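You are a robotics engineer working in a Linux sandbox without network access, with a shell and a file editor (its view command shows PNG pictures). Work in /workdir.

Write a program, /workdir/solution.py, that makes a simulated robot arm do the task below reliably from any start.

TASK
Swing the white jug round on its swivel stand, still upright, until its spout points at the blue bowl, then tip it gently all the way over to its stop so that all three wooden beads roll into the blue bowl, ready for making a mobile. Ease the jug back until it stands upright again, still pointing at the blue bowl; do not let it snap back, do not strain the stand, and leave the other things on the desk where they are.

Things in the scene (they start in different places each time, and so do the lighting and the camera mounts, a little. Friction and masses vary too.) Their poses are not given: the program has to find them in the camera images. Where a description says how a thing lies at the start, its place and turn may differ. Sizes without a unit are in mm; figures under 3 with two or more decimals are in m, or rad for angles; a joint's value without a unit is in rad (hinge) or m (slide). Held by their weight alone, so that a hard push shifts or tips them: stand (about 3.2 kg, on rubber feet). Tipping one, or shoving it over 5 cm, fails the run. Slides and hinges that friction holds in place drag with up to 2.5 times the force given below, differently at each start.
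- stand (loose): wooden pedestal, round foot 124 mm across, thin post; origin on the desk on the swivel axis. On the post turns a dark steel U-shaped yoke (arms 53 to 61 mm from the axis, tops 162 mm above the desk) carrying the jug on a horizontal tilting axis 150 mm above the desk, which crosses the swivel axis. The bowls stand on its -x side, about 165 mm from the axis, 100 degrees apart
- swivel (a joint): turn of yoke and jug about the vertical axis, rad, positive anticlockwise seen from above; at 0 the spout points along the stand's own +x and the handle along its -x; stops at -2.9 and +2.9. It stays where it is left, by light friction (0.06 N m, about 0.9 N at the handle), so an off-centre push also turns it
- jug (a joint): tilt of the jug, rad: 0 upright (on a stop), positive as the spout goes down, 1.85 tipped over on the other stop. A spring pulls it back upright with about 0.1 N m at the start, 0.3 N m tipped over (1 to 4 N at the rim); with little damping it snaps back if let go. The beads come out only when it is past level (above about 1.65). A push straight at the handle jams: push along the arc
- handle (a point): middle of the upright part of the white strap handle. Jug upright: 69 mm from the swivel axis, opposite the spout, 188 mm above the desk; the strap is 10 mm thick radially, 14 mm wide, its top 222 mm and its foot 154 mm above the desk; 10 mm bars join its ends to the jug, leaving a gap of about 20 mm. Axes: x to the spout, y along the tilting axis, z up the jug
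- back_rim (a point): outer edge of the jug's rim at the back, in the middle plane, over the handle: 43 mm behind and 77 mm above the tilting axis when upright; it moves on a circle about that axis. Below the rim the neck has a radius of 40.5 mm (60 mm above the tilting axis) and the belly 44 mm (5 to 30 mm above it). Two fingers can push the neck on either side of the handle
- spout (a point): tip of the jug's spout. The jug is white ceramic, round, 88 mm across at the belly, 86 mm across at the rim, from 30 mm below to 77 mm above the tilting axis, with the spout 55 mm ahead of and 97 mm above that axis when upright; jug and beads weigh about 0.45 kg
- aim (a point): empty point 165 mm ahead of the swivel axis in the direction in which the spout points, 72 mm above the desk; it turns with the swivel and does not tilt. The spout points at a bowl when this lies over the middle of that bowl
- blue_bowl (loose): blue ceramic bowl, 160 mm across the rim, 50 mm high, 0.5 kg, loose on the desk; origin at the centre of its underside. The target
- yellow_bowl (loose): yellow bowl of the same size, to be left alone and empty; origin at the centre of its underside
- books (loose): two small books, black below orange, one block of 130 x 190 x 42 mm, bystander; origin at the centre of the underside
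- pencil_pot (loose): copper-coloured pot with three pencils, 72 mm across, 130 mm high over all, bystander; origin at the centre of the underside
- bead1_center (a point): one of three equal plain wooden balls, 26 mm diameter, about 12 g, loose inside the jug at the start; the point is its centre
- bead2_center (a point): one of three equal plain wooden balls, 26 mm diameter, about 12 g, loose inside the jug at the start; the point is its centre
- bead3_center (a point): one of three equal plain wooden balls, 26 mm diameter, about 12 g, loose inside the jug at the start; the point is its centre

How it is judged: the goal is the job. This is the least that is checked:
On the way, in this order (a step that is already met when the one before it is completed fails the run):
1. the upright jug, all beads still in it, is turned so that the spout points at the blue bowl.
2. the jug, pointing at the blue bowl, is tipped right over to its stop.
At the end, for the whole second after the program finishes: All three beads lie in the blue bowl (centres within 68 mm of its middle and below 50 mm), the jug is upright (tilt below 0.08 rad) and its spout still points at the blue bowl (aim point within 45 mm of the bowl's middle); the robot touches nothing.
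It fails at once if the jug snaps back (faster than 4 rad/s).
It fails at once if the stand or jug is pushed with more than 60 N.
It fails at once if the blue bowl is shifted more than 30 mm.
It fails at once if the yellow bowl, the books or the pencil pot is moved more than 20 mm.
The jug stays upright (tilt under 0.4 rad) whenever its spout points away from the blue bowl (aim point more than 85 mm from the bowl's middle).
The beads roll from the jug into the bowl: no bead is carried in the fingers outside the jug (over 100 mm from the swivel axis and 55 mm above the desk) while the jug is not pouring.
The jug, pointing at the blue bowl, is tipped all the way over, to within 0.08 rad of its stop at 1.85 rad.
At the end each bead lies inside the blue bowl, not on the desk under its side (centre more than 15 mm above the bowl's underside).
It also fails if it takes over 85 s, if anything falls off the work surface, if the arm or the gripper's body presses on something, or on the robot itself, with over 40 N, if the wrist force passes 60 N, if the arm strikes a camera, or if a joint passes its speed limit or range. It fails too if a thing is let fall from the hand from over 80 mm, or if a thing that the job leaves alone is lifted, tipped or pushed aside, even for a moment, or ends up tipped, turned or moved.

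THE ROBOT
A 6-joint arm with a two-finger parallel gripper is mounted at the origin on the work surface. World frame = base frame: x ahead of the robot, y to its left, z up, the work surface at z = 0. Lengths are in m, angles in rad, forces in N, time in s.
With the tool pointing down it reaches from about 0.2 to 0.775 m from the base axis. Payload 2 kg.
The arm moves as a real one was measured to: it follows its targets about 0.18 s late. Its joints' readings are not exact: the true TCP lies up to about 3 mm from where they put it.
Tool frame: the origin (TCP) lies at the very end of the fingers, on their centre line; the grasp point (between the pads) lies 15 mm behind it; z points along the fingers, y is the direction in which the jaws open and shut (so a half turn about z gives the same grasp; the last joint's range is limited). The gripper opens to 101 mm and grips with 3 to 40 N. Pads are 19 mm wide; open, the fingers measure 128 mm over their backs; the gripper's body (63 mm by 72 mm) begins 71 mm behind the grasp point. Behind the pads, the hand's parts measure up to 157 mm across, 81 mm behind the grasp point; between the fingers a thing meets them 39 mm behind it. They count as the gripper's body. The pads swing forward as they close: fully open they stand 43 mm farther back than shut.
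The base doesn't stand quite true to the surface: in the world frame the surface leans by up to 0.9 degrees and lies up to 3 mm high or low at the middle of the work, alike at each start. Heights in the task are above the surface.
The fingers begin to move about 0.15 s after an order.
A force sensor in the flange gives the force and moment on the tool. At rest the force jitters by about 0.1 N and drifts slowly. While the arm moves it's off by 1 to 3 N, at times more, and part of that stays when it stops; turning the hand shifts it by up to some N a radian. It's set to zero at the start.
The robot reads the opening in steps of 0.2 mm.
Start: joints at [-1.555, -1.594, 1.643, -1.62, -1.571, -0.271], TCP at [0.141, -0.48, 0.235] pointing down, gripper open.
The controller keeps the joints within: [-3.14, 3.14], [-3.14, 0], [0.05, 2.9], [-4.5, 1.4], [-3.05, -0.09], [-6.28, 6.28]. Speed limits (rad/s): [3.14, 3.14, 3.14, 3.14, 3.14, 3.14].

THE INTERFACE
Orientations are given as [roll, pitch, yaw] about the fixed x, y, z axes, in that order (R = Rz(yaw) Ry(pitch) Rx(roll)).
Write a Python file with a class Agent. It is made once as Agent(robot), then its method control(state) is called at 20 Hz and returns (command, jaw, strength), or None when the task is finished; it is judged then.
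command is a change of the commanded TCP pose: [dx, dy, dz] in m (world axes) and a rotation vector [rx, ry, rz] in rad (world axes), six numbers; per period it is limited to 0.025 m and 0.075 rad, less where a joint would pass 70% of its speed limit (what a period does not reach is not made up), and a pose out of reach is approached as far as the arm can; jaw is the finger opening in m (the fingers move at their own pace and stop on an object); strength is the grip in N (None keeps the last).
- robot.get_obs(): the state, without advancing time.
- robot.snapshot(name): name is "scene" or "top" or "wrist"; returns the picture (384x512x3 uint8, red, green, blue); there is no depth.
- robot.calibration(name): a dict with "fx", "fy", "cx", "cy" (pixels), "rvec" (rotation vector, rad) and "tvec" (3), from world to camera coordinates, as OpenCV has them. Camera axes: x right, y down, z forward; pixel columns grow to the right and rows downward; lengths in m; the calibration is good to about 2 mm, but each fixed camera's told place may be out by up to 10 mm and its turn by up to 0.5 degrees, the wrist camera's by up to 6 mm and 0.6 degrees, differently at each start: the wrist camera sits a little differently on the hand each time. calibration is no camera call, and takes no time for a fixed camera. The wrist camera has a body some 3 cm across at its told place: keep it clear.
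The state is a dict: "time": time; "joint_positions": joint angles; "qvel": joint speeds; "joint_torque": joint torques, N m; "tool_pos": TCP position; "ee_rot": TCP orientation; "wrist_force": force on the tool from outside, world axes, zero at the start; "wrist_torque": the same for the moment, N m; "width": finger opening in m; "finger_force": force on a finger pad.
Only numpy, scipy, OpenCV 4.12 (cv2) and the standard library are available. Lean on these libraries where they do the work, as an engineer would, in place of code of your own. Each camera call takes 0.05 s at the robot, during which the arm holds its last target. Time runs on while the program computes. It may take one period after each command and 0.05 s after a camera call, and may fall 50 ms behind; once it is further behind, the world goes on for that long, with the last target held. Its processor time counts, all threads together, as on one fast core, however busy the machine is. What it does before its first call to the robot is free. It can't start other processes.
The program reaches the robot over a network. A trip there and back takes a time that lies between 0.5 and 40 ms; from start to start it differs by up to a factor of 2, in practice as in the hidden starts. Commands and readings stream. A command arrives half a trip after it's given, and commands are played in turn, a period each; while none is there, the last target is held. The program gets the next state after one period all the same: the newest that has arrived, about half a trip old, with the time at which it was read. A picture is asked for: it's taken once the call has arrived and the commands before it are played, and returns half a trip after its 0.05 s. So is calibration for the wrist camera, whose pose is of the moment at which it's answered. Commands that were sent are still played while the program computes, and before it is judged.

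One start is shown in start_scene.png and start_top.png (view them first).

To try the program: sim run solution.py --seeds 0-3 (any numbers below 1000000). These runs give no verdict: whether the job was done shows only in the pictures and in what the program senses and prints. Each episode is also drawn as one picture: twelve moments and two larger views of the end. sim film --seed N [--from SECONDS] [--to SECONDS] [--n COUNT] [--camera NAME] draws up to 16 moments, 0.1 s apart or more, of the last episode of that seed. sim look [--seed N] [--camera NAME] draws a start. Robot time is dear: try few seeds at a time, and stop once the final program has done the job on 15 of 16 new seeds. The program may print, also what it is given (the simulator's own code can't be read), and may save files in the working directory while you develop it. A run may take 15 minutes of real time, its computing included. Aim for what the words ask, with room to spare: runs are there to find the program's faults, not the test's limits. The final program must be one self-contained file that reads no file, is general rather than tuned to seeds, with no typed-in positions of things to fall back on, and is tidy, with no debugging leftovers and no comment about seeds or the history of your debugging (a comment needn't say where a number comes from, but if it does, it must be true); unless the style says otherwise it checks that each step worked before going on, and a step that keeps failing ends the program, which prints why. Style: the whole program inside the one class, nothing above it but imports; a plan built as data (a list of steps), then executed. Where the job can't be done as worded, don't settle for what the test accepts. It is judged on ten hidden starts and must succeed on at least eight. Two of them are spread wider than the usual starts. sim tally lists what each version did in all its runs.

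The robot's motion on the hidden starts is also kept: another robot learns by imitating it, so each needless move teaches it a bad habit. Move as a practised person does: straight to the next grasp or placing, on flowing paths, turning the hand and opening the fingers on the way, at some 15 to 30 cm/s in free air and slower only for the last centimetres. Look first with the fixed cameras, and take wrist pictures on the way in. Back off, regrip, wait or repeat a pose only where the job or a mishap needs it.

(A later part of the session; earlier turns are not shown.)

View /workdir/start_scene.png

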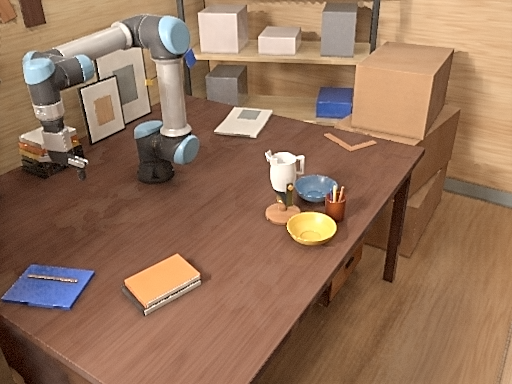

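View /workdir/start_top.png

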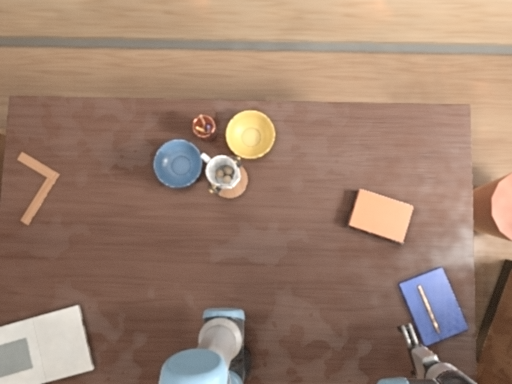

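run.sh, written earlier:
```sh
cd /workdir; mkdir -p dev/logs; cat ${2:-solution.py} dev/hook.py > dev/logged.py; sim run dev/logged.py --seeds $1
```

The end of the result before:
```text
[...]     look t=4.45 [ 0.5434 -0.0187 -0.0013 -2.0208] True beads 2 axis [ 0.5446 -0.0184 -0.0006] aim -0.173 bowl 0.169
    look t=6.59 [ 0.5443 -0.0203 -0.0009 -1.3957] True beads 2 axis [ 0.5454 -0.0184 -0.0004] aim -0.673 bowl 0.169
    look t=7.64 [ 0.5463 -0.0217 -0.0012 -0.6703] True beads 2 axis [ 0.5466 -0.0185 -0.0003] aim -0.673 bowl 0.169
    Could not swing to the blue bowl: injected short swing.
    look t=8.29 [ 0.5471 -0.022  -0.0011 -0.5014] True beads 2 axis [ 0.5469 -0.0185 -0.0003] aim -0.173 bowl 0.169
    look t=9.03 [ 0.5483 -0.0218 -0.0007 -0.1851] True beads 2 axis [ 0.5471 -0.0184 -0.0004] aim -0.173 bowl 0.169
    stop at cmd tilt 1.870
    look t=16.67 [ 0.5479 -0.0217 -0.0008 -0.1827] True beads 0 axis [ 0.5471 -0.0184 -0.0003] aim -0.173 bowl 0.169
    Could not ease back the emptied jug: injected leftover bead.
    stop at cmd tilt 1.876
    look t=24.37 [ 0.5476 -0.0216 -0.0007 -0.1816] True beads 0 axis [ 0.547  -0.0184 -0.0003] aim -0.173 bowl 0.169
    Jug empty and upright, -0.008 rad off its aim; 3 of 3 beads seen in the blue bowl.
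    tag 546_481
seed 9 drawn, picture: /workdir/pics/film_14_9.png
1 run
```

```bash
cd /workdir; sed -n 1,330p solution.py
```

```text
import cv2
import numpy as np
from scipy.ndimage import map_coordinates
from scipy.optimize import least_squares
from scipy.spatial.transform import Rotation


class Agent:
    """Swings the jug round to the blue bowl, pours out its beads and eases it back.

    The fingers straddle the handle without clamping it. They swing the jug by the
    handle and tip it by pushing its neck, so the arm never fights the stand's hinges.

    A hand pose is [x, y, z, yaw, lean]: yaw is the heading of the camera's side of
    the hand, and a positive lean moves the fingertips towards that side.
    """

    PERIOD = 0.05
    EXPOSURE = 0.05

    # Heights are above the desk; the jug's outline is measured from its tilting axis.
    PIVOT_Z, RIM_Z, HANDLE_Z, BOWL_Z = 0.150, 0.227, 0.222, 0.050
    RIM_R, BOWL_R, BEAD_R = 0.043, 0.080, 0.013
    HANDLE_END, HANDLE_HALF = 0.074, 0.007
    WALL_HEIGHTS, WALL_RADII = (0.030, 0.060, 0.077), (0.044, 0.0405, 0.043)
    BEAD_Z_IN_JUG, BEAD_Z_IN_BOWL = 0.137, 0.018
    STOP_TILT = 1.85
    BEADS = 3

    PAD_HALF, FINGER_LINK = 0.0095, 0.053
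    JAW_WIDE, JAW_SWING, JAW_PUSH, GRIP = 0.050, 0.018, 0.026, 20.0
    HOLD_R, HOLD_Z, CLEAR_Z = 0.066, 0.203, 0.325
    LEAN = 0.2
    BACKED_OFF = -0.25      # a negative "tilt" holds the fingertips off the upright jug
    AIM_TOLERANCE = 0.08
    STOP_FORCE, BUMP_FORCE, FORCE_LIMIT = 3.5, 8.0, 22.0
    TURN_LEVER = 0.215      # m of path that one radian of turn counts as
    ACCELERATION = 0.5
    TRIES = 3

    def __init__(self, robot):
        self.outline = self.jug_outline()
        self.robot = robot
        self.state = robot.get_obs()
        self.pose = np.r_[self.state["tool_pos"], self.state["ee_rot"][2], 0.0]
        self.jaw = self.state["width"]
        self.mount = self.wrist_mount()
        self.axis = self.heading = self.aim = self.bowl_distance = None
        self.sightings, self.forces = [], []
        self.force_zero = None
        self.tilt = self.BACKED_OFF
        self.beads_in_jug = self.beads_in_bowl = 0

        # "redo": how many steps to go back after a fault. "leave": what frees the hand on giving up.
        self.plan = [
            {"name": "find the jug and bowls", "act": self.survey},
            {"name": "straddle the handle", "act": self.straddle, "leave": [self.withdraw]},
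            {"name": "swing to the blue bowl", "act": self.swing, "redo": 1, "leave": [self.withdraw]},
            {"name": "tip to the stop", "act": self.tip, "leave": [self.ease_back, self.withdraw]},
            {"name": "ease back the emptied jug", "act": self.ease_back, "redo": 2, "leave": [self.withdraw]},
            {"name": "leave it facing the bowl", "act": self.swing, "leave": [self.withdraw]},
            {"name": "withdraw", "act": self.withdraw},
        ]
        self.commands = self.execute()

    def control(self, state):
        self.state = state
        self.forces.append(state["wrist_force"])
        return next(self.commands, None)

    def execute(self):
        """Runs the plan. A step yields commands and returns its fault, or None if it worked."""
        index, faults = 0, [0] * len(self.plan)
        while index < len(self.plan):
            step = self.plan[index]
            fault = yield from step["act"]()
            if fault is None:
                index += 1
                continue
            print(f"Could not {step['name']}: {fault}.")
            faults[index] += 1
            if faults[index] == self.TRIES:
                print("Giving up.")
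                for act in step.get("leave", []):
                    yield from act()
                return
            index -= step.get("redo", 0)
        print(f"Jug empty and upright, {self.heading - self.aim:+.3f} rad off its aim; "
              f"{self.beads_in_bowl} of {self.BEADS} beads seen in the blue bowl.")

    # ------------------------------------------------------------------ steps

    def survey(self):
        camera = self.camera(self.robot.calibration("top"))
        maps = self.colour_maps(self.robot.snapshot("top"))
        yellow, yellow_score = self.find_bowl(maps["yellow"], camera, camera[2][:2], 0.55)
        blue, blue_score = self.find_bowl(maps["blue"], camera, yellow, 0.3)
        between = (blue + yellow) / 2
        across = 0.106 * self.direction(self.bearing(blue - yellow) + np.pi / 2)
        axis, heading, _ = max(
            (self.find_jug(maps["white"], camera, between + side * across, 0.05,
                           np.linspace(0, 2 * np.pi, 36, endpoint=False), 0.004) for side in (1, -1)),
            key=lambda found: found[2])
        axis, heading, jug_score = self.find_jug(
            maps["white"], camera, axis, 0.01, heading + np.linspace(-0.2, 0.2, 17), 0.002)
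        if min(yellow_score, blue_score) < 0.3 or jug_score < 0.5:
            yield from self.wait(0.2)
            return "not all of them show in the top picture"

        # The swivel's stops lie towards the bowls, so angles are unwrapped about the far side.
        zero = self.bearing(axis - between)
        self.heading = self.near(heading, zero)
        self.aim = self.near(self.bearing(blue - axis), zero)
        self.bowl_distance = np.linalg.norm(blue - axis)
        self.axis = np.r_[axis, 0.0]

        # Of the equivalent hand yaws, take the nearest that keeps the last joint in range.
        joints = self.state["joint_positions"]
        base_turn = self.bearing(axis) - self.bearing(self.pose)
        last_joint = lambda yaw: joints[5] + base_turn - (yaw - self.pose[3])
        turns = min((t for t in 2 * np.pi * np.arange(-2, 3)
                     if max(abs(last_joint(self.heading + t)), abs(last_joint(self.aim + t))) < 5.9),
                    key=lambda t: abs(self.heading + t - self.pose[3]))
        self.heading += turns
        self.aim += turns

    def straddle(self):
        """Curves in over the handle, sighting the jug on the way, and comes down astride it."""
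        if self.astride():
            return None
        if np.linalg.norm(self.pose[:2] - self.axis[:2]) < 0.12 and self.pose[2] < self.CLEAR_Z - 0.065:
            yield from self.withdraw()
        start = self.pose.copy()
        self.jaw = self.JAW_WIDE

        def path(s):
            goal = self.hold_pose(self.heading, 0.0)
            corner, below = goal.copy(), goal.copy()
            corner[2], below[2] = self.CLEAR_Z, self.CLEAR_Z - 0.065
            before = corner + (start - corner) * 0.10 / max(np.linalg.norm((start - corner)[:3]), 0.2)
            if s < 1:
                return start + s * (before - start)
            if s < 2:
                return self.bezier([before, corner, below], s - 1)
            return below + (s - 2) * (goal - below)

        def watch(s):
            if s > 2.65:
                self.jaw = self.JAW_SWING
            return "the fingers came down on something" if s > 2 and self.bumped() else None

        speed = lambda s: np.interp(s, (1, 1.7, 2.3, 3), (0.30, 0.14, 0.10, 0.06))
        fault = yield from self.glide(path, 0, 3, speed, watch, look_at=1.7)
        if fault is None:
            yield from self.wait(0.15)
            fault = watch(3)
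        if fault:
            yield from self.withdraw()
        return fault

    def swing(self):
        """Leads the handle round the swivel axis, overrunning by the play between the fingers."""
        if abs(self.heading - self.aim) <= self.AIM_TOLERANCE:
            return None
        self.jaw = self.JAW_SWING
        first, lean = self.pose[3:]
        play = (self.JAW_SWING / 2 - self.HANDLE_HALF) / self.HOLD_R
        last = self.aim + np.sign(self.aim - self.heading) * play
        path = lambda s: self.hold_pose(first + s * (last - first), lean + s * (self.LEAN - lean))
        watch = lambda s: "the swivel resists" if self.bumped() else None
        fault = yield from self.glide(path, 0, 1, lambda s: 0.28, watch, look_at=0.6)
        yield from self.wait(0.25)
        fault = self.look() or fault
        if not fault and abs(self.heading - self.aim) > self.AIM_TOLERANCE:
            fault = f"the spout is {self.heading - self.aim:+.2f} rad off"
        return fault

    def tip(self):
        """Pushes the neck along its arc, slowly once the beads can roll, until the stop is felt."""
        self.jaw = self.JAW_PUSH
        if self.tilt == self.BACKED_OFF:
            self.force_zero = np.mean(self.forces[-3:], axis=0)
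        # Both ways the fingertips creep towards the rim: dragging them the other way would wedge.
        path = lambda tilt: self.push_pose(tilt, np.interp(tilt, (0, self.STOP_TILT), (0.055, 0.061)))
        speed = lambda tilt: np.interp(tilt, (self.BACKED_OFF, 0, 0.3, 1.25, 1.6, 1.75),
                                       (0.05, 0.04, 0.06, 0.06, 0.02, 0.008))
        pushes = [self.push_force()]
        spring = lambda: np.median(pushes[-18:-5] or pushes)

        def watch(tilt):
            self.tilt = tilt
            pushes.append(self.push_force())
            if pushes[-1] > self.FORCE_LIMIT:
                return "blocked"
            if tilt > self.STOP_TILT - 0.13 and pushes[-1] > spring() + self.STOP_FORCE:
                return "stop"

        outcome = yield from self.glide(path, self.tilt, self.STOP_TILT + 0.2, speed, watch)
        if outcome != "stop":
            yield from self.ease_back()
            return "the jug is blocked" if outcome else "the stop was not felt"
        self.tilt -= 0.012      # the arm trails its target, so this softens its press on the stop
        yield self.command(path(self.tilt))
        yield from self.wait(0.15)
        if self.push_force() < spring() + 0.7 * self.STOP_FORCE:
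            return "the jug gave way again short of its stop"

        bowl = self.axis[:2] + self.bowl_distance * self.direction(self.aim)
        for pause in (0.0, 0.5, 0.8):
            yield from self.wait(pause)
            image, camera, _ = self.wrist_picture()
            self.beads_in_bowl = self.count_beads(image, camera, bowl, self.BEAD_Z_IN_BOWL, 0.062, 0.08)
            if self.beads_in_bowl >= self.BEADS:
                break
        return None

    def ease_back(self):
        """Lets the spring return the jug against the fingertips, then looks into it."""
        path = lambda tilt: self.push_pose(tilt, np.interp(tilt, (0.3, 1.2, self.STOP_TILT), (0.060, 0.065, 0.061)))
        speed = lambda tilt: np.interp(tilt, (0.1, 0.45), (0.035, 0.07))
        yield from self.glide(path, self.tilt, self.BACKED_OFF, speed)
        self.tilt = self.BACKED_OFF
        fault = self.look()
        if not fault and self.beads_in_jug and self.beads_in_bowl < self.BEADS:
            fault = "there are still beads in it"
        return fault

    def withdraw(self):
        start = self.pose.copy()
        goal = start + np.r_[-0.03 * self.direction(start[3]), 0.08, 0, 0]
        goal[2] = min(goal[2], self.CLEAR_Z)
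        self.jaw = self.JAW_WIDE
        yield from self.glide(lambda s: start + s * (goal - start), 0, 1, lambda s: 0.18)

    def astride(self):
        """Whether the handle, as last seen, lies between the fingers."""
        miss = self.pose - self.hold_pose(self.heading, 0.0)
        return np.linalg.norm(miss[:3]) < 0.012 and abs(miss[3]) < 0.15

    # -------------------------------------------------- hand poses and forces

    def hold_pose(self, heading, lean):
        """The fingers on either side of the upright jug's handle."""
        return np.r_[self.axis + np.r_[-self.HOLD_R * self.direction(heading), self.HOLD_Z], heading, lean]

    def push_pose(self, tilt, height):
        """The fingertips on the neck, their front edges at the given height up the jug."""
        angle = max(tilt, 0.0) + self.LEAN
        forward = np.array([np.cos(angle), np.sin(angle)])
        finger = np.array([np.sin(angle), -np.cos(angle)])
        back = np.linspace(0, 2 * self.PAD_HALF, 5)
        radii = np.interp(height - back * forward[1], self.WALL_HEIGHTS, self.WALL_RADII)
        front = np.min(back * forward[0] - np.sqrt(radii ** 2 - (self.JAW_PUSH / 2) ** 2))
        shortening = self.FINGER_LINK - np.sqrt(self.FINGER_LINK ** 2 - (self.JAW_PUSH / 2) ** 2)
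        x, z = np.array([front, height]) - self.PAD_HALF * forward + shortening * finger
        if tilt < 0:
            ahead, up = x + 0.07 * tilt, z + 0.015 * tilt
        else:
            ahead, up = x * np.cos(tilt) + z * np.sin(tilt), z * np.cos(tilt) - x * np.sin(tilt)
        offset = np.r_[ahead * self.direction(self.heading), self.PIVOT_Z + up]
        return np.r_[self.axis + offset, self.heading, self.LEAN]

    def push_force(self):
        """The force with which the fingers press on the neck."""
        normal = np.r_[np.cos(self.tilt) * self.direction(self.heading), -np.sin(self.tilt)]
        return normal @ (self.force_zero - self.state["wrist_force"])

    def bumped(self):
        """Whether the force has jumped; its level means little, as turning the hand shifts it."""
        return np.linalg.norm(self.forces[-1] - np.mean(self.forces[-6:], axis=0)) > self.BUMP_FORCE

    # ---------------------------------------------------------------- motion

    def command(self, pose):
        turn = self.orientation(pose) * self.orientation(self.pose).inv()
        change = np.r_[pose[:3] - self.pose[:3], turn.as_rotvec()]
        self.pose = pose
        return change, self.jaw, self.GRIP

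    def wait(self, seconds):
        for _ in range(round(seconds / self.PERIOD)):
            yield self.command(self.pose)

    def timing(self, path, first, last, speed):
        """The path's parameter at each period, from rest to rest within the speed limit."""
        s = np.linspace(first, last, 61)
        steps = np.diff([path(value) for value in s], axis=0)
        lengths = np.maximum(np.linalg.norm(steps[:, :3], axis=1),
                             self.TURN_LEVER * np.linalg.norm(steps[:, 3:], axis=1))
        along = np.r_[0, np.cumsum(lengths + 1e-7)]
        fine = np.linspace(0, along[-1], 400)
        limit = np.array([speed(value) for value in np.interp(fine, along, s)]) ** 2
        limit[[0, -1]] = 0
        v = np.sqrt(np.min(limit + 2 * self.ACCELERATION * abs(fine[:, None] - fine), axis=1))
        times = np.r_[0, np.cumsum(2 * np.diff(fine) / (v[1:] + v[:-1]))]
        ticks = np.linspace(0, times[-1], int(times[-1] / self.PERIOD) + 2)[1:]
        return np.interp(np.interp(ticks, times, fine), along, s)

    def glide(self, path, first, last, speed, watch=None, look_at=None):
        """Follows path(s), sighting the jug at s = look_at and blending in the correction.

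        Ends early with whatever watch(s) returns, or with the sighting's fault.
        """
        values = self.timing(path, first, last, speed)
        offset, since = self.pose - path(first), -1
        for i, s in enumerate(values):
            done = min((i - since) / min(10, len(values) - 1 - since), 1)
            yield self.command(path(s) + offset * (1 - done * done * (3 - 2 * done)))
            outcome = watch(s) if watch else None
            if not outcome and look_at is not None and s >= look_at:
                outcome, look_at = self.look(), None
                offset, since = self.pose - path(s), i
                if np.linalg.norm(offset[:3]) > 0.035 or abs(offset[3]) > 0.25:
                    outcome = "the jug is not where it was expected"
            if outcome:
                return outcome
        return None

    # ------------------------------------------------------------ wrist camera

    def wrist_mount(self):
        """The wrist camera in the tool frame, read while the arm is at rest."""
        K, R, centre = self.camera(self.robot.calibration("wrist"))
        hand = Rotation.from_euler("xyz", self.state["ee_rot"]).as_matrix()
        return K, hand.T @ R, hand.T @ (centre - self.state["tool_pos"])

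    def wrist_picture(self):
        """A picture, with the camera and the hand's rotation as they were when it was taken."""
        before = self.state
        image = self.robot.snapshot("wrist")
```

```bash
cd /workdir; python3 - <<'E'
s=open('solution.py').read()
def rep(a,b):
    global s
    assert s.count(a)==1,a
    s=s.replace(a,b)
rep("# Both ways the fingertips creep towards the rim: dragging them the other way would wedge.","# The fingertips creep towards the rim: dragged the other way under load, they would wedge.")
rep("# Heights are above the desk; the jug's outline is measured from its tilting axis.","# The *_Z heights are above the desk; WALL_HEIGHTS are above the tilting axis.")
rep('''        print(f"Jug empty and upright, {self.heading - self.aim:+.3f} rad off its aim; "
''','''        verdict = "Done" if self.beads_in_bowl >= self.BEADS else "Beads may have been lost"
        print(f"{verdict}: jug empty and upright, {self.heading - self.aim:+.3f} rad off its aim; "
''')
open('solution.py','w').write(s)
E
sim run solution.py --seeds 1000-1007
```

```text
seed 1000: ran (16.32 s)
  peaks (forces smoothed over 0.04 s; joint_speed as a share of its limit): {'wrist_N': 11.66, 'joint_speed': 0.43}
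  printed:
    Done: jug empty and upright, +0.002 rad off its aim; 3 of 3 beads seen in the blue bowl.
seed 1001: ran (15.87 s)
  peaks (forces smoothed over 0.04 s; joint_speed as a share of its limit): {'wrist_N': 16.89, 'joint_speed': 0.46}
  printed:
    Done: jug empty and upright, -0.007 rad off its aim; 3 of 3 beads seen in the blue bowl.
seed 1002: ran (17.18 s)
  peaks (forces smoothed over 0.04 s; joint_speed as a share of its limit): {'wrist_N': 13.58, 'joint_speed': 0.54}
  printed:
    Done: jug empty and upright, -0.010 rad off its aim; 3 of 3 beads seen in the blue bowl.
seed 1003: ran (16.22 s)
  peaks (forces smoothed over 0.04 s; joint_speed as a share of its limit): {'wrist_N': 17.7, 'joint_speed': 0.39}
  printed:
    Done: jug empty and upright, +0.004 rad off its aim; 3 of 3 beads seen in the blue bowl.
seed 1004: ran (16.98 s)
  peaks (forces smoothed over 0.04 s; joint_speed as a share of its limit): {'wrist_N': 12.01, 'joint_speed': 0.5}
  printed:
    Done: jug empty and upright, -0.004 rad off its aim; 3 of 3 beads seen in the blue bowl.
seed 1005: ran (17.27 s)
  peaks (forces smoothed over 0.04 s; joint_speed as a share of its limit): {'wrist_N': 11.33, 'joint_speed': 0.45}
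  printed:
    Done: jug empty and upright, +0.005 rad off its aim; 3 of 3 beads seen in the blue bowl.
seed 1006: ran (16.42 s)
  peaks (forces smoothed over 0.04 s; joint_speed as a share of its limit): {'wrist_N': 18.96, 'joint_speed': 0.45}
  printed:
    Done: jug empty and upright, +0.004 rad off its aim; 3 of 3 beads seen in the blue bowl.
seed 1007: ran (16.34 s)
  peaks (forces smoothed over 0.04 s; joint_speed as a share of its limit): {'wrist_N': 10.73, 'joint_speed': 0.41}
  printed:
    Done: jug empty and upright, +0.008 rad off its aim; 4 of 3 beads seen in the blue bowl.
seed 1000 drawn, picture: /workdir/pics/film_22_1000.png
seed 1001 drawn, picture: /workdir/pics/film_22_1001.png
seed 1002 drawn, picture: /workdir/pics/film_22_1002.png
seed 1003 drawn, picture: /workdir/pics/film_22_1003.png
seed 1004 drawn, picture: /workdir/pics/film_22_1004.png
seed 1005 drawn, picture: /workdir/pics/film_22_1005.png
seed 1006 drawn, picture: /workdir/pics/film_22_1006.png
seed 1007 drawn, picture: /workdir/pics/film_22_1007.png
8 run
```

```bash
cd /workdir; bash dev/run.sh 1006-1007 | grep -v drawn;  bash dev/run.sh 1003 | grep -v drawn; python3 dev/plot.py 3
```

View /workdir/v.png

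View /workdir/v2.png

```text
seed 1006: ran (16.42 s)
  peaks (forces smoothed over 0.04 s; joint_speed as a share of its limit): {'wrist_N': 18.96, 'joint_speed': 0.45}
  printed:
    look t=3.25 [ 0.4964 -0.0207 -0.0065  2.2884] True beads 3 axis [ 0.4964 -0.0207 -0.0031] aim 0.028 bowl 0.164
    look t=5.85 [ 0.5005 -0.0187 -0.006   1.0231] True beads 3 axis [ 0.4995 -0.0225 -0.003 ] aim 0.028 bowl 0.164
    look t=7.14 [ 0.5047 -0.0213 -0.0066  0.024 ] True beads 3 axis [ 0.5001 -0.023  -0.0031] aim 0.028 bowl 0.164
    stop at cmd tilt 1.812
    look t=14.23 [ 0.5045 -0.0212 -0.0066  0.0324] True beads 0 axis [ 0.5001 -0.023  -0.0032] aim 0.028 bowl 0.164
    Done: jug empty and upright, +0.004 rad off its aim; 3 of 3 beads seen in the blue bowl.
    tag 500_477
seed 1007: ran (16.34 s)
  peaks (forces smoothed over 0.04 s; joint_speed as a share of its limit): {'wrist_N': 10.73, 'joint_speed': 0.41}
  printed:
    look t=3.33 [ 0.6121  0.0971 -0.0035 -2.8937] True beads 4 axis [ 0.6121  0.0971 -0.0017] aim -1.190 bowl 0.166
    look t=5.66 [ 0.6163  0.0961 -0.0045 -2.0349] True beads 4 axis [ 0.6148  0.1002 -0.0021] aim -1.190 bowl 0.166
    look t=6.79 [ 0.6206  0.0968 -0.0046 -1.1684] True beads 4 axis [ 0.6162  0.1006 -0.0021] aim -1.190 bowl 0.166
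    stop at cmd tilt 1.847
    look t=14.16 [ 0.6207  0.0968 -0.0046 -1.1815] True beads 0 axis [ 0.6164  0.1007 -0.0022] aim -1.190 bowl 0.166
    Done: jug empty and upright, +0.008 rad off its aim; 4 of 3 beads seen in the blue bowl.
    tag 616_600
2 run
seed 1003: ran (16.22 s)
  peaks (forces smoothed over 0.04 s; joint_speed as a share of its limit): {'wrist_N': 17.7, 'joint_speed': 0.39}
  printed:
    look t=2.72 [ 0.5609 -0.1246 -0.0006 -2.5342] True beads 3 axis [ 0.5609 -0.1246 -0.0003] aim -4.896 bowl 0.160
    look t=5.34 [ 0.5611 -0.1281 -0.0003 -3.6971] True beads 3 axis [ 0.5591 -0.1265 -0.0002] aim -4.896 bowl 0.160
    look t=6.67 [ 0.5594 -0.1291 -0.0005 -4.8913] True beads 3 axis [ 0.5593 -0.1267 -0.0001] aim -4.896 bowl 0.160
    stop at cmd tilt 1.847
    look t=14.04 [ 0.5594 -0.1292 -0.0005 -4.8926] True beads 0 axis [ 0.5593 -0.1268 -0.0001] aim -4.896 bowl 0.160
    Done: jug empty and upright, +0.004 rad off its aim; 3 of 3 beads seen in the blue bowl.
    tag 559_373
1 run
```

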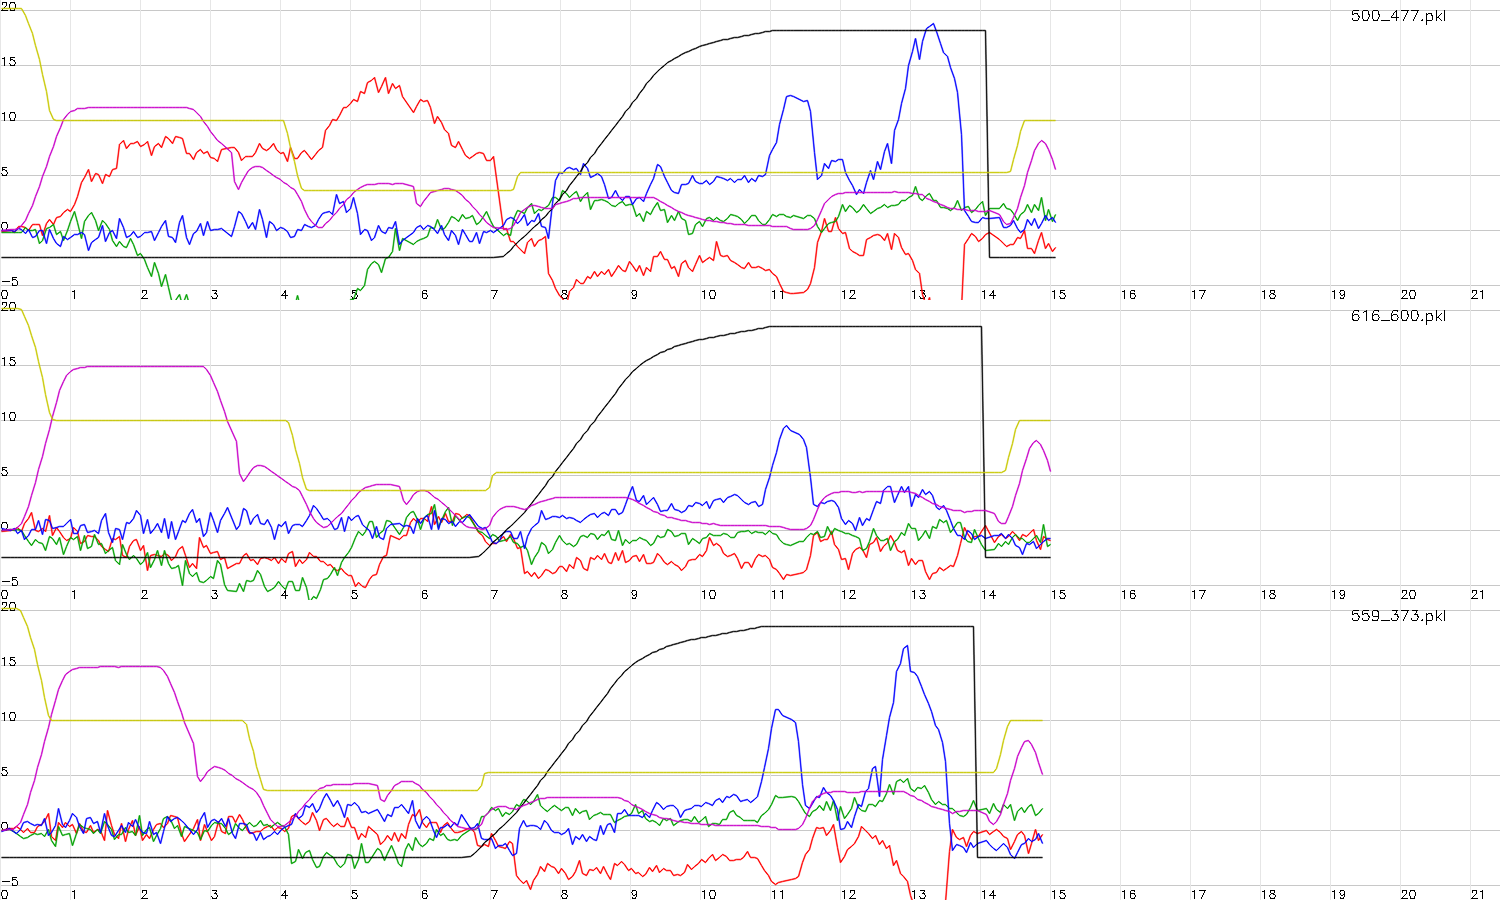

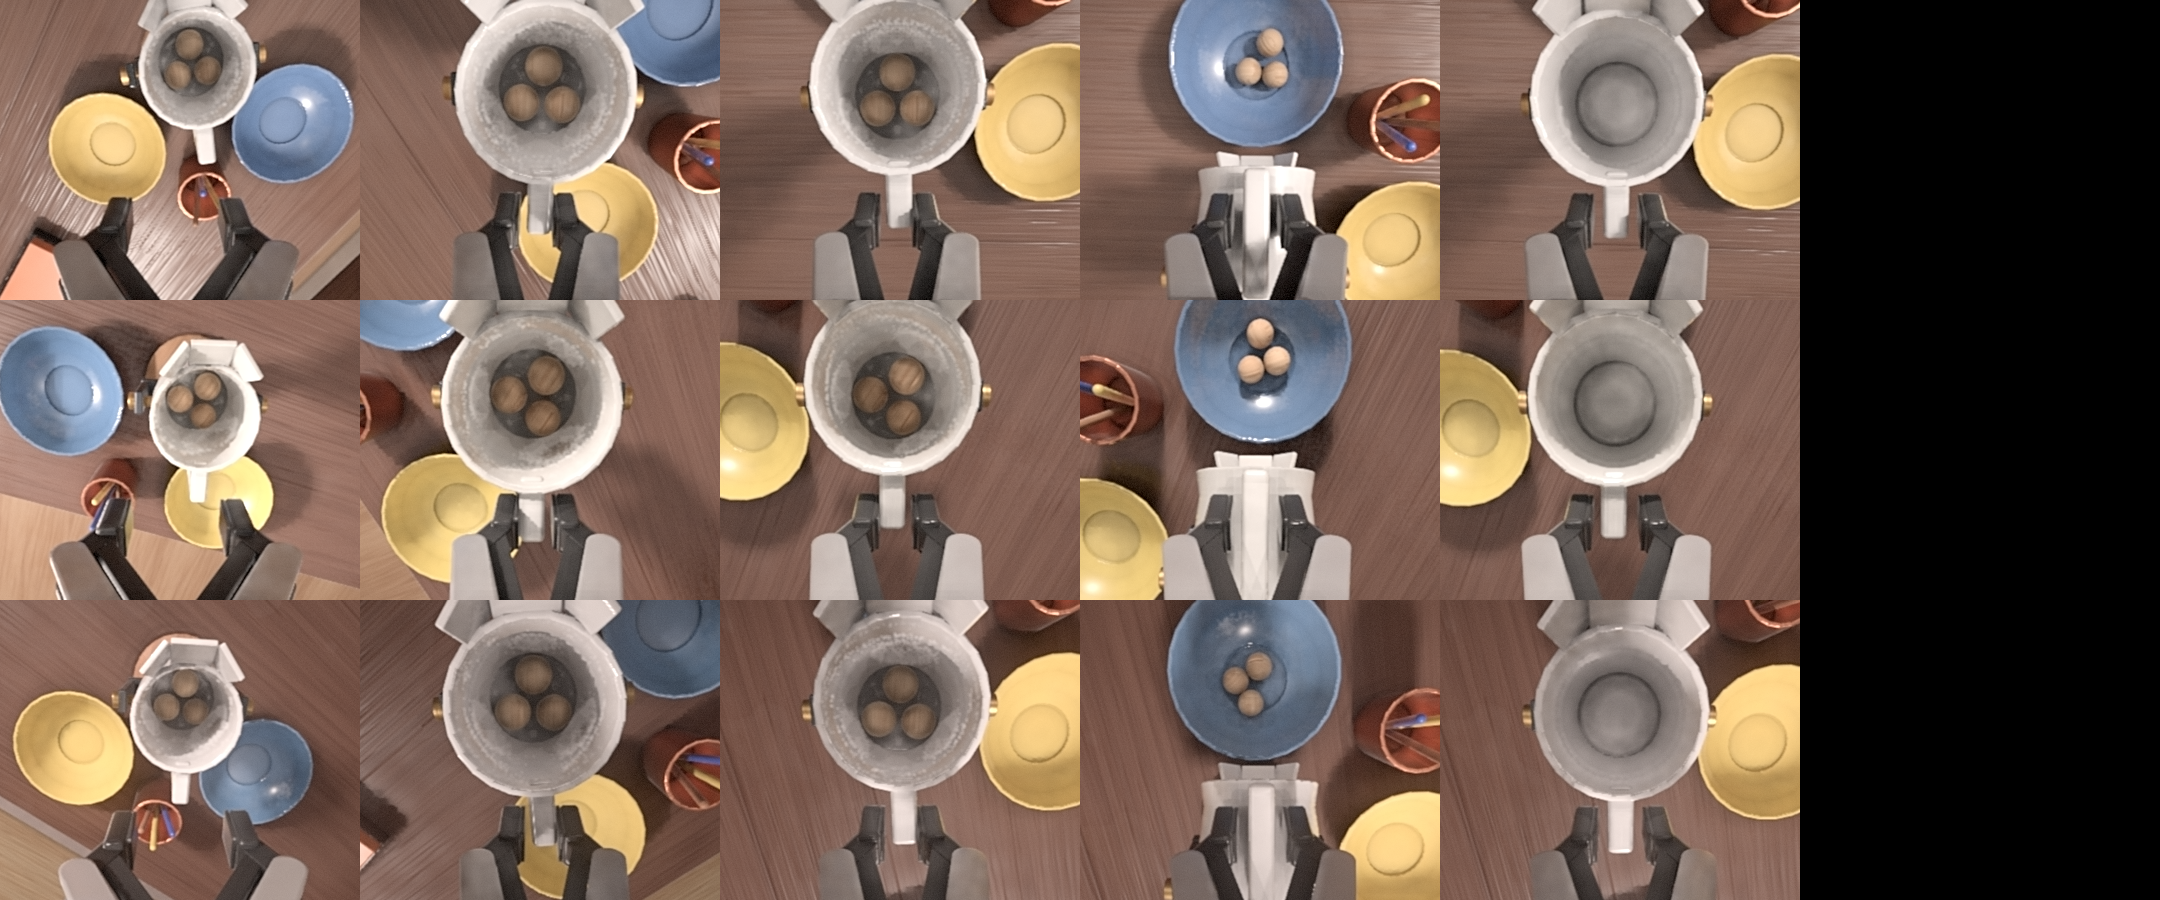

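```bash
cd /workdir; python3 - <<'E'
import pickle,glob,numpy as np
from solution import Agent as A
for f in sorted(glob.glob('dev/logs/*.pkl')):
    D=pickle.load(open(f,'rb'))
    if len(D['pics'])<5: continue
    def area(p,mid,z,r,ws):
        v,_=A.plan_view(p[1],p[2],mid,z,r,.001);v=v.astype(np.float32)+1;n=len(v)//2
        return [round(float(((1-v[...,2]/v[...,0]>w)&(np.hypot(*np.mgrid[-n:n+1,-n:n+1])<=n)).sum()/np.pi/169),2) for w in ws]
    b=D['axis'][:2]+D['dist']*A.direction(D['aim'])
    print(f[9:],area(D['pics'][-2],b,.018,.062,(.08,.14,.18,.22)),area(D['pics'][2],D['axis'][:2],.137,.034,(.24,.27,.3)),area(D['pics'][-1],D['axis'][:2],.137,.034,(.2,.27)))
E
```

```text
436_655.pkl [3.39, 3.19, 3.02, 2.75] [3.57, 3.37, 3.1] [0.0, 0.0]
500_477.pkl [3.03, 2.8, 2.59, 2.35] [3.08, 2.7, 2.34] [0.0, 0.0]
510_514.pkl [3.39, 3.2, 2.99, 2.68] [3.63, 3.37, 2.98] [0.0, 0.0]
531_363.pkl [3.32, 3.08, 2.87, 2.61] [3.6, 3.22, 2.82] [0.0, 0.0]
546_481.pkl [3.43, 3.13, 2.9, 2.54] [2.82, 2.41, 1.8] [0.0, 0.0]
548_551.pkl [3.38, 3.21, 3.03, 2.79] [3.58, 3.35, 3.0] [0.0, 0.0]
559_373.pkl [3.26, 3.03, 2.85, 2.62] [3.34, 2.77, 2.43] [0.0, 0.0]
577_689.pkl [3.35, 3.08, 2.83, 2.49] [3.13, 2.73, 2.39] [0.0, 0.0]
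578_481.pkl [3.48, 3.22, 3.03, 2.63] [3.27, 3.02, 2.7] [0.0, 0.0]
592_647.pkl [3.27, 2.94, 2.63, 2.28] [3.18, 2.66, 2.26] [0.0, 0.0]
616_600.pkl [3.64, 3.47, 3.3, 3.07] [3.67, 3.48, 3.22] [0.0, 0.0]
636_413.pkl [3.25, 3.01, 2.75, 2.52] [3.52, 3.09, 2.68] [0.0, 0.0]
```

```bash
cd /workdir; python3 - <<'E'
s=open('solution.py').read()
def rep(a,b):
    global s
    assert s.count(a)==1,a
    s=s.replace(a,b)
rep("0.062, 0.08)","0.062, 0.15)")
rep("(0.055, 0.061)","(0.057, 0.062)")
i=s.index('        path = lambda tilt: self.push_pose(tilt, np.interp(tilt, (0.3, 1.2');j=s.index("        self.tilt = self.BACKED_OFF\n        fault")
s=s[:i]+'''        relief = 0.0
        path = lambda tilt: self.push_pose(tilt, np.interp(tilt, (1.2, self.STOP_TILT), (0.066, 0.062)) + relief)
        speed = lambda tilt: np.interp(tilt, (0.1, 0.45), (0.035, 0.07))

        def watch(tilt):
            nonlocal relief
            self.tilt = tilt
            if tilt < self.STOP_TILT - 0.2:
                excess = max(self.wedge_force() - self.WEDGE_FORCE, 0)
                relief = min(relief + self.RELIEF_RATE * excess * self.PERIOD, self.MAX_RELIEF)

        yield from self.glide(path, self.tilt, self.BACKED_OFF, speed, watch)
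'''+s[j+len("        self.tilt = self.BACKED_OFF\n"):]
rep('''        fault = self.look()
        if not fault and self.beads''','''        self.tilt = self.BACKED_OFF
        fault = self.look()
        if not fault and self.beads''')
rep('''    def bumped(self):''','''    def wedge_force(self):
        """The force with which the fingers press towards the tilting axis, which only strains the stand."""
        angle = self.tilt - np.arctan2(self.WALL_RADII[1], self.WALL_HEIGHTS[1])
        outward = np.r_[np.sin(angle) * self.direction(self.heading), np.cos(angle)]
        return outward @ (self.state["wrist_force"] - self.force_zero)

    def bumped(self):''')
rep('''    TURN_LEVER =''','''    WEDGE_FORCE = 5.0       # above this the fingertips give way towards the rim,
    RELIEF_RATE = 0.0008    # at this many m/s for each N
    MAX_RELIEF = 0.004
    TURN_LEVER =''')
open('solution.py','w').write(s)
E
bash dev/run.sh 1006 | grep -v 'drawn\|look';  bash dev/run.sh 1003 | grep -v 'drawn\|look'; python3 dev/plot.py 2; sim film --seed 1003 --from 11.8 --to 13.8 --n 8 --camera wrist
```

View /workdir/v.png

```text
seed 1006: ran (16.52 s)
  peaks (forces smoothed over 0.04 s; joint_speed as a share of its limit): {'wrist_N': 11.5, 'joint_speed': 0.45}
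  printed:
    stop at cmd tilt 1.814
    Done: jug empty and upright, -0.011 rad off its aim; 3 of 3 beads seen in the blue bowl.
    tag 500_477
1 run
seed 1003: ran (16.37 s)
  peaks (forces smoothed over 0.04 s; joint_speed as a share of its limit): {'wrist_N': 12.54, 'joint_speed': 0.39}
  printed:
    stop at cmd tilt 1.849
    Done: jug empty and upright, +0.004 rad off its aim; 3 of 3 beads seen in the blue bowl.
    tag 559_373
1 run
picture: /workdir/pics/part_3_1003.png
```

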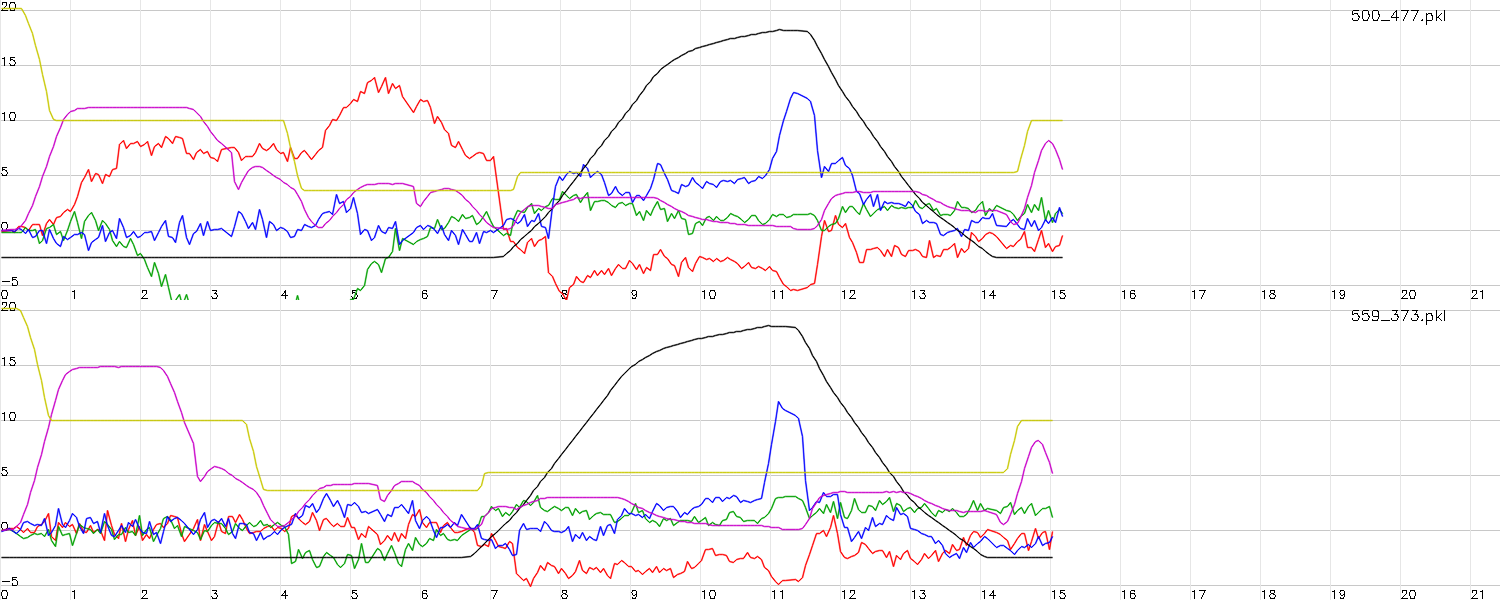

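```bash
cd /workdir; sim run solution.py --seeds 2000-2007 | grep -v 'printed\|drawn'; sim run solution.py --seeds 2008-2015 | grep -v 'printed\|drawn'
python3 - <<'E'
import cv2,glob,numpy as np
t=[cv2.imread(glob.glob(f'pics/film_*_{s}.png')[0])[675:,600:][70:350,90:490] for s in range(2000,2016)]
cv2.imwrite('v.png',np.vstack([np.hstack(t[i:i+4]) for i in range(0,16,4)]))
E
```

View /workdir/v.png

```text
seed 2000: ran (17.27 s)
  peaks (forces smoothed over 0.04 s; joint_speed as a share of its limit): {'wrist_N': 13.33, 'joint_speed': 0.53}
    Done: jug empty and upright, -0.026 rad off its aim; 3 of 3 beads seen in the blue bowl.
seed 2001: ran (16.82 s, 0.05 s of it while the program computed)
  peaks (forces smoothed over 0.04 s; joint_speed as a share of its limit): {'wrist_N': 12.29, 'joint_speed': 0.43}
    Done: jug empty and upright, -0.008 rad off its aim; 3 of 3 beads seen in the blue bowl.
seed 2002: ran (16.73 s)
  peaks (forces smoothed over 0.04 s; joint_speed as a share of its limit): {'wrist_N': 11.13, 'joint_speed': 0.43}
    Done: jug empty and upright, +0.010 rad off its aim; 3 of 3 beads seen in the blue bowl.
seed 2003: ran (15.83 s)
  peaks (forces smoothed over 0.04 s; joint_speed as a share of its limit): {'wrist_N': 12.42, 'joint_speed': 0.46}
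    Done: jug empty and upright, -0.010 rad off its aim; 3 of 3 beads seen in the blue bowl.
seed 2004: ran (16.12 s)
  peaks (forces smoothed over 0.04 s; joint_speed as a share of its limit): {'wrist_N': 13.18, 'joint_speed': 0.48}
    Done: jug empty and upright, -0.004 rad off its aim; 3 of 3 beads seen in the blue bowl.
seed 2005: ran (16.63 s)
  peaks (forces smoothed over 0.04 s; joint_speed as a share of its limit): {'wrist_N': 11.95, 'joint_speed': 0.52}
    Done: jug empty and upright, -0.026 rad off its aim; 3 of 3 beads seen in the blue bowl.
seed 2006: ran (17.12 s)
  peaks (forces smoothed over 0.04 s; joint_speed as a share of its limit): {'wrist_N': 12.57, 'joint_speed': 0.55}
    Done: jug empty and upright, -0.000 rad off its aim; 3 of 3 beads seen in the blue bowl.
seed 2007: ran (16.4 s)
  peaks (forces smoothed over 0.04 s; joint_speed as a share of its limit): {'wrist_N': 11.99, 'joint_speed': 0.57}
    Done: jug empty and upright, -0.017 rad off its aim; 3 of 3 beads seen in the blue bowl.
8 run
seed 2008: ran (17.04 s)
  peaks (forces smoothed over 0.04 s; joint_speed as a share of its limit): {'wrist_N': 9.95, 'joint_speed': 0.51}
    Done: jug empty and upright, +0.027 rad off its aim; 3 of 3 beads seen in the blue bowl.
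seed 2009: ran (17.32 s)
  peaks (forces smoothed over 0.04 s; joint_speed as a share of its limit): {'wrist_N': 12.56, 'joint_speed': 0.37}
    Done: jug empty and upright, -0.021 rad off its aim; 3 of 3 beads seen in the blue bowl.
seed 2010: ran (15.85 s)
  peaks (forces smoothed over 0.04 s; joint_speed as a share of its limit): {'wrist_N': 10.76, 'joint_speed': 0.56}
    Done: jug empty and upright, -0.002 rad off its aim; 3 of 3 beads seen in the blue bowl.
seed 2011: ran (15.27 s)
  peaks (forces smoothed over 0.04 s; joint_speed as a share of its limit): {'wrist_N': 11.55, 'joint_speed': 0.47}
    Done: jug empty and upright, -0.002 rad off its aim; 3 of 3 beads seen in the blue bowl.
seed 2012: ran (16.64 s)
  peaks (forces smoothed over 0.04 s; joint_speed as a share of its limit): {'wrist_N': 11.62, 'joint_speed': 0.64}
    Done: jug empty and upright, -0.008 rad off its aim; 3 of 3 beads seen in the blue bowl.
seed 2013: ran (16.53 s)
  peaks (forces smoothed over 0.04 s; joint_speed as a share of its limit): {'wrist_N': 11.77, 'joint_speed': 0.38}
    Done: jug empty and upright, -0.025 rad off its aim; 3 of 3 beads seen in the blue bowl.
seed 2014: ran (16.03 s)
  peaks (forces smoothed over 0.04 s; joint_speed as a share of its limit): {'wrist_N': 12.97, 'joint_speed': 0.51}
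    Done: jug empty and upright, -0.002 rad off its aim; 3 of 3 beads seen in the blue bowl.
seed 2015: ran (16.48 s)
  peaks (forces smoothed over 0.04 s; joint_speed as a share of its limit): {'wrist_N': 11.51, 'joint_speed': 0.5}
    Done: jug empty and upright, -0.013 rad off its aim; 3 of 3 beads seen in the blue bowl.
8 run
```

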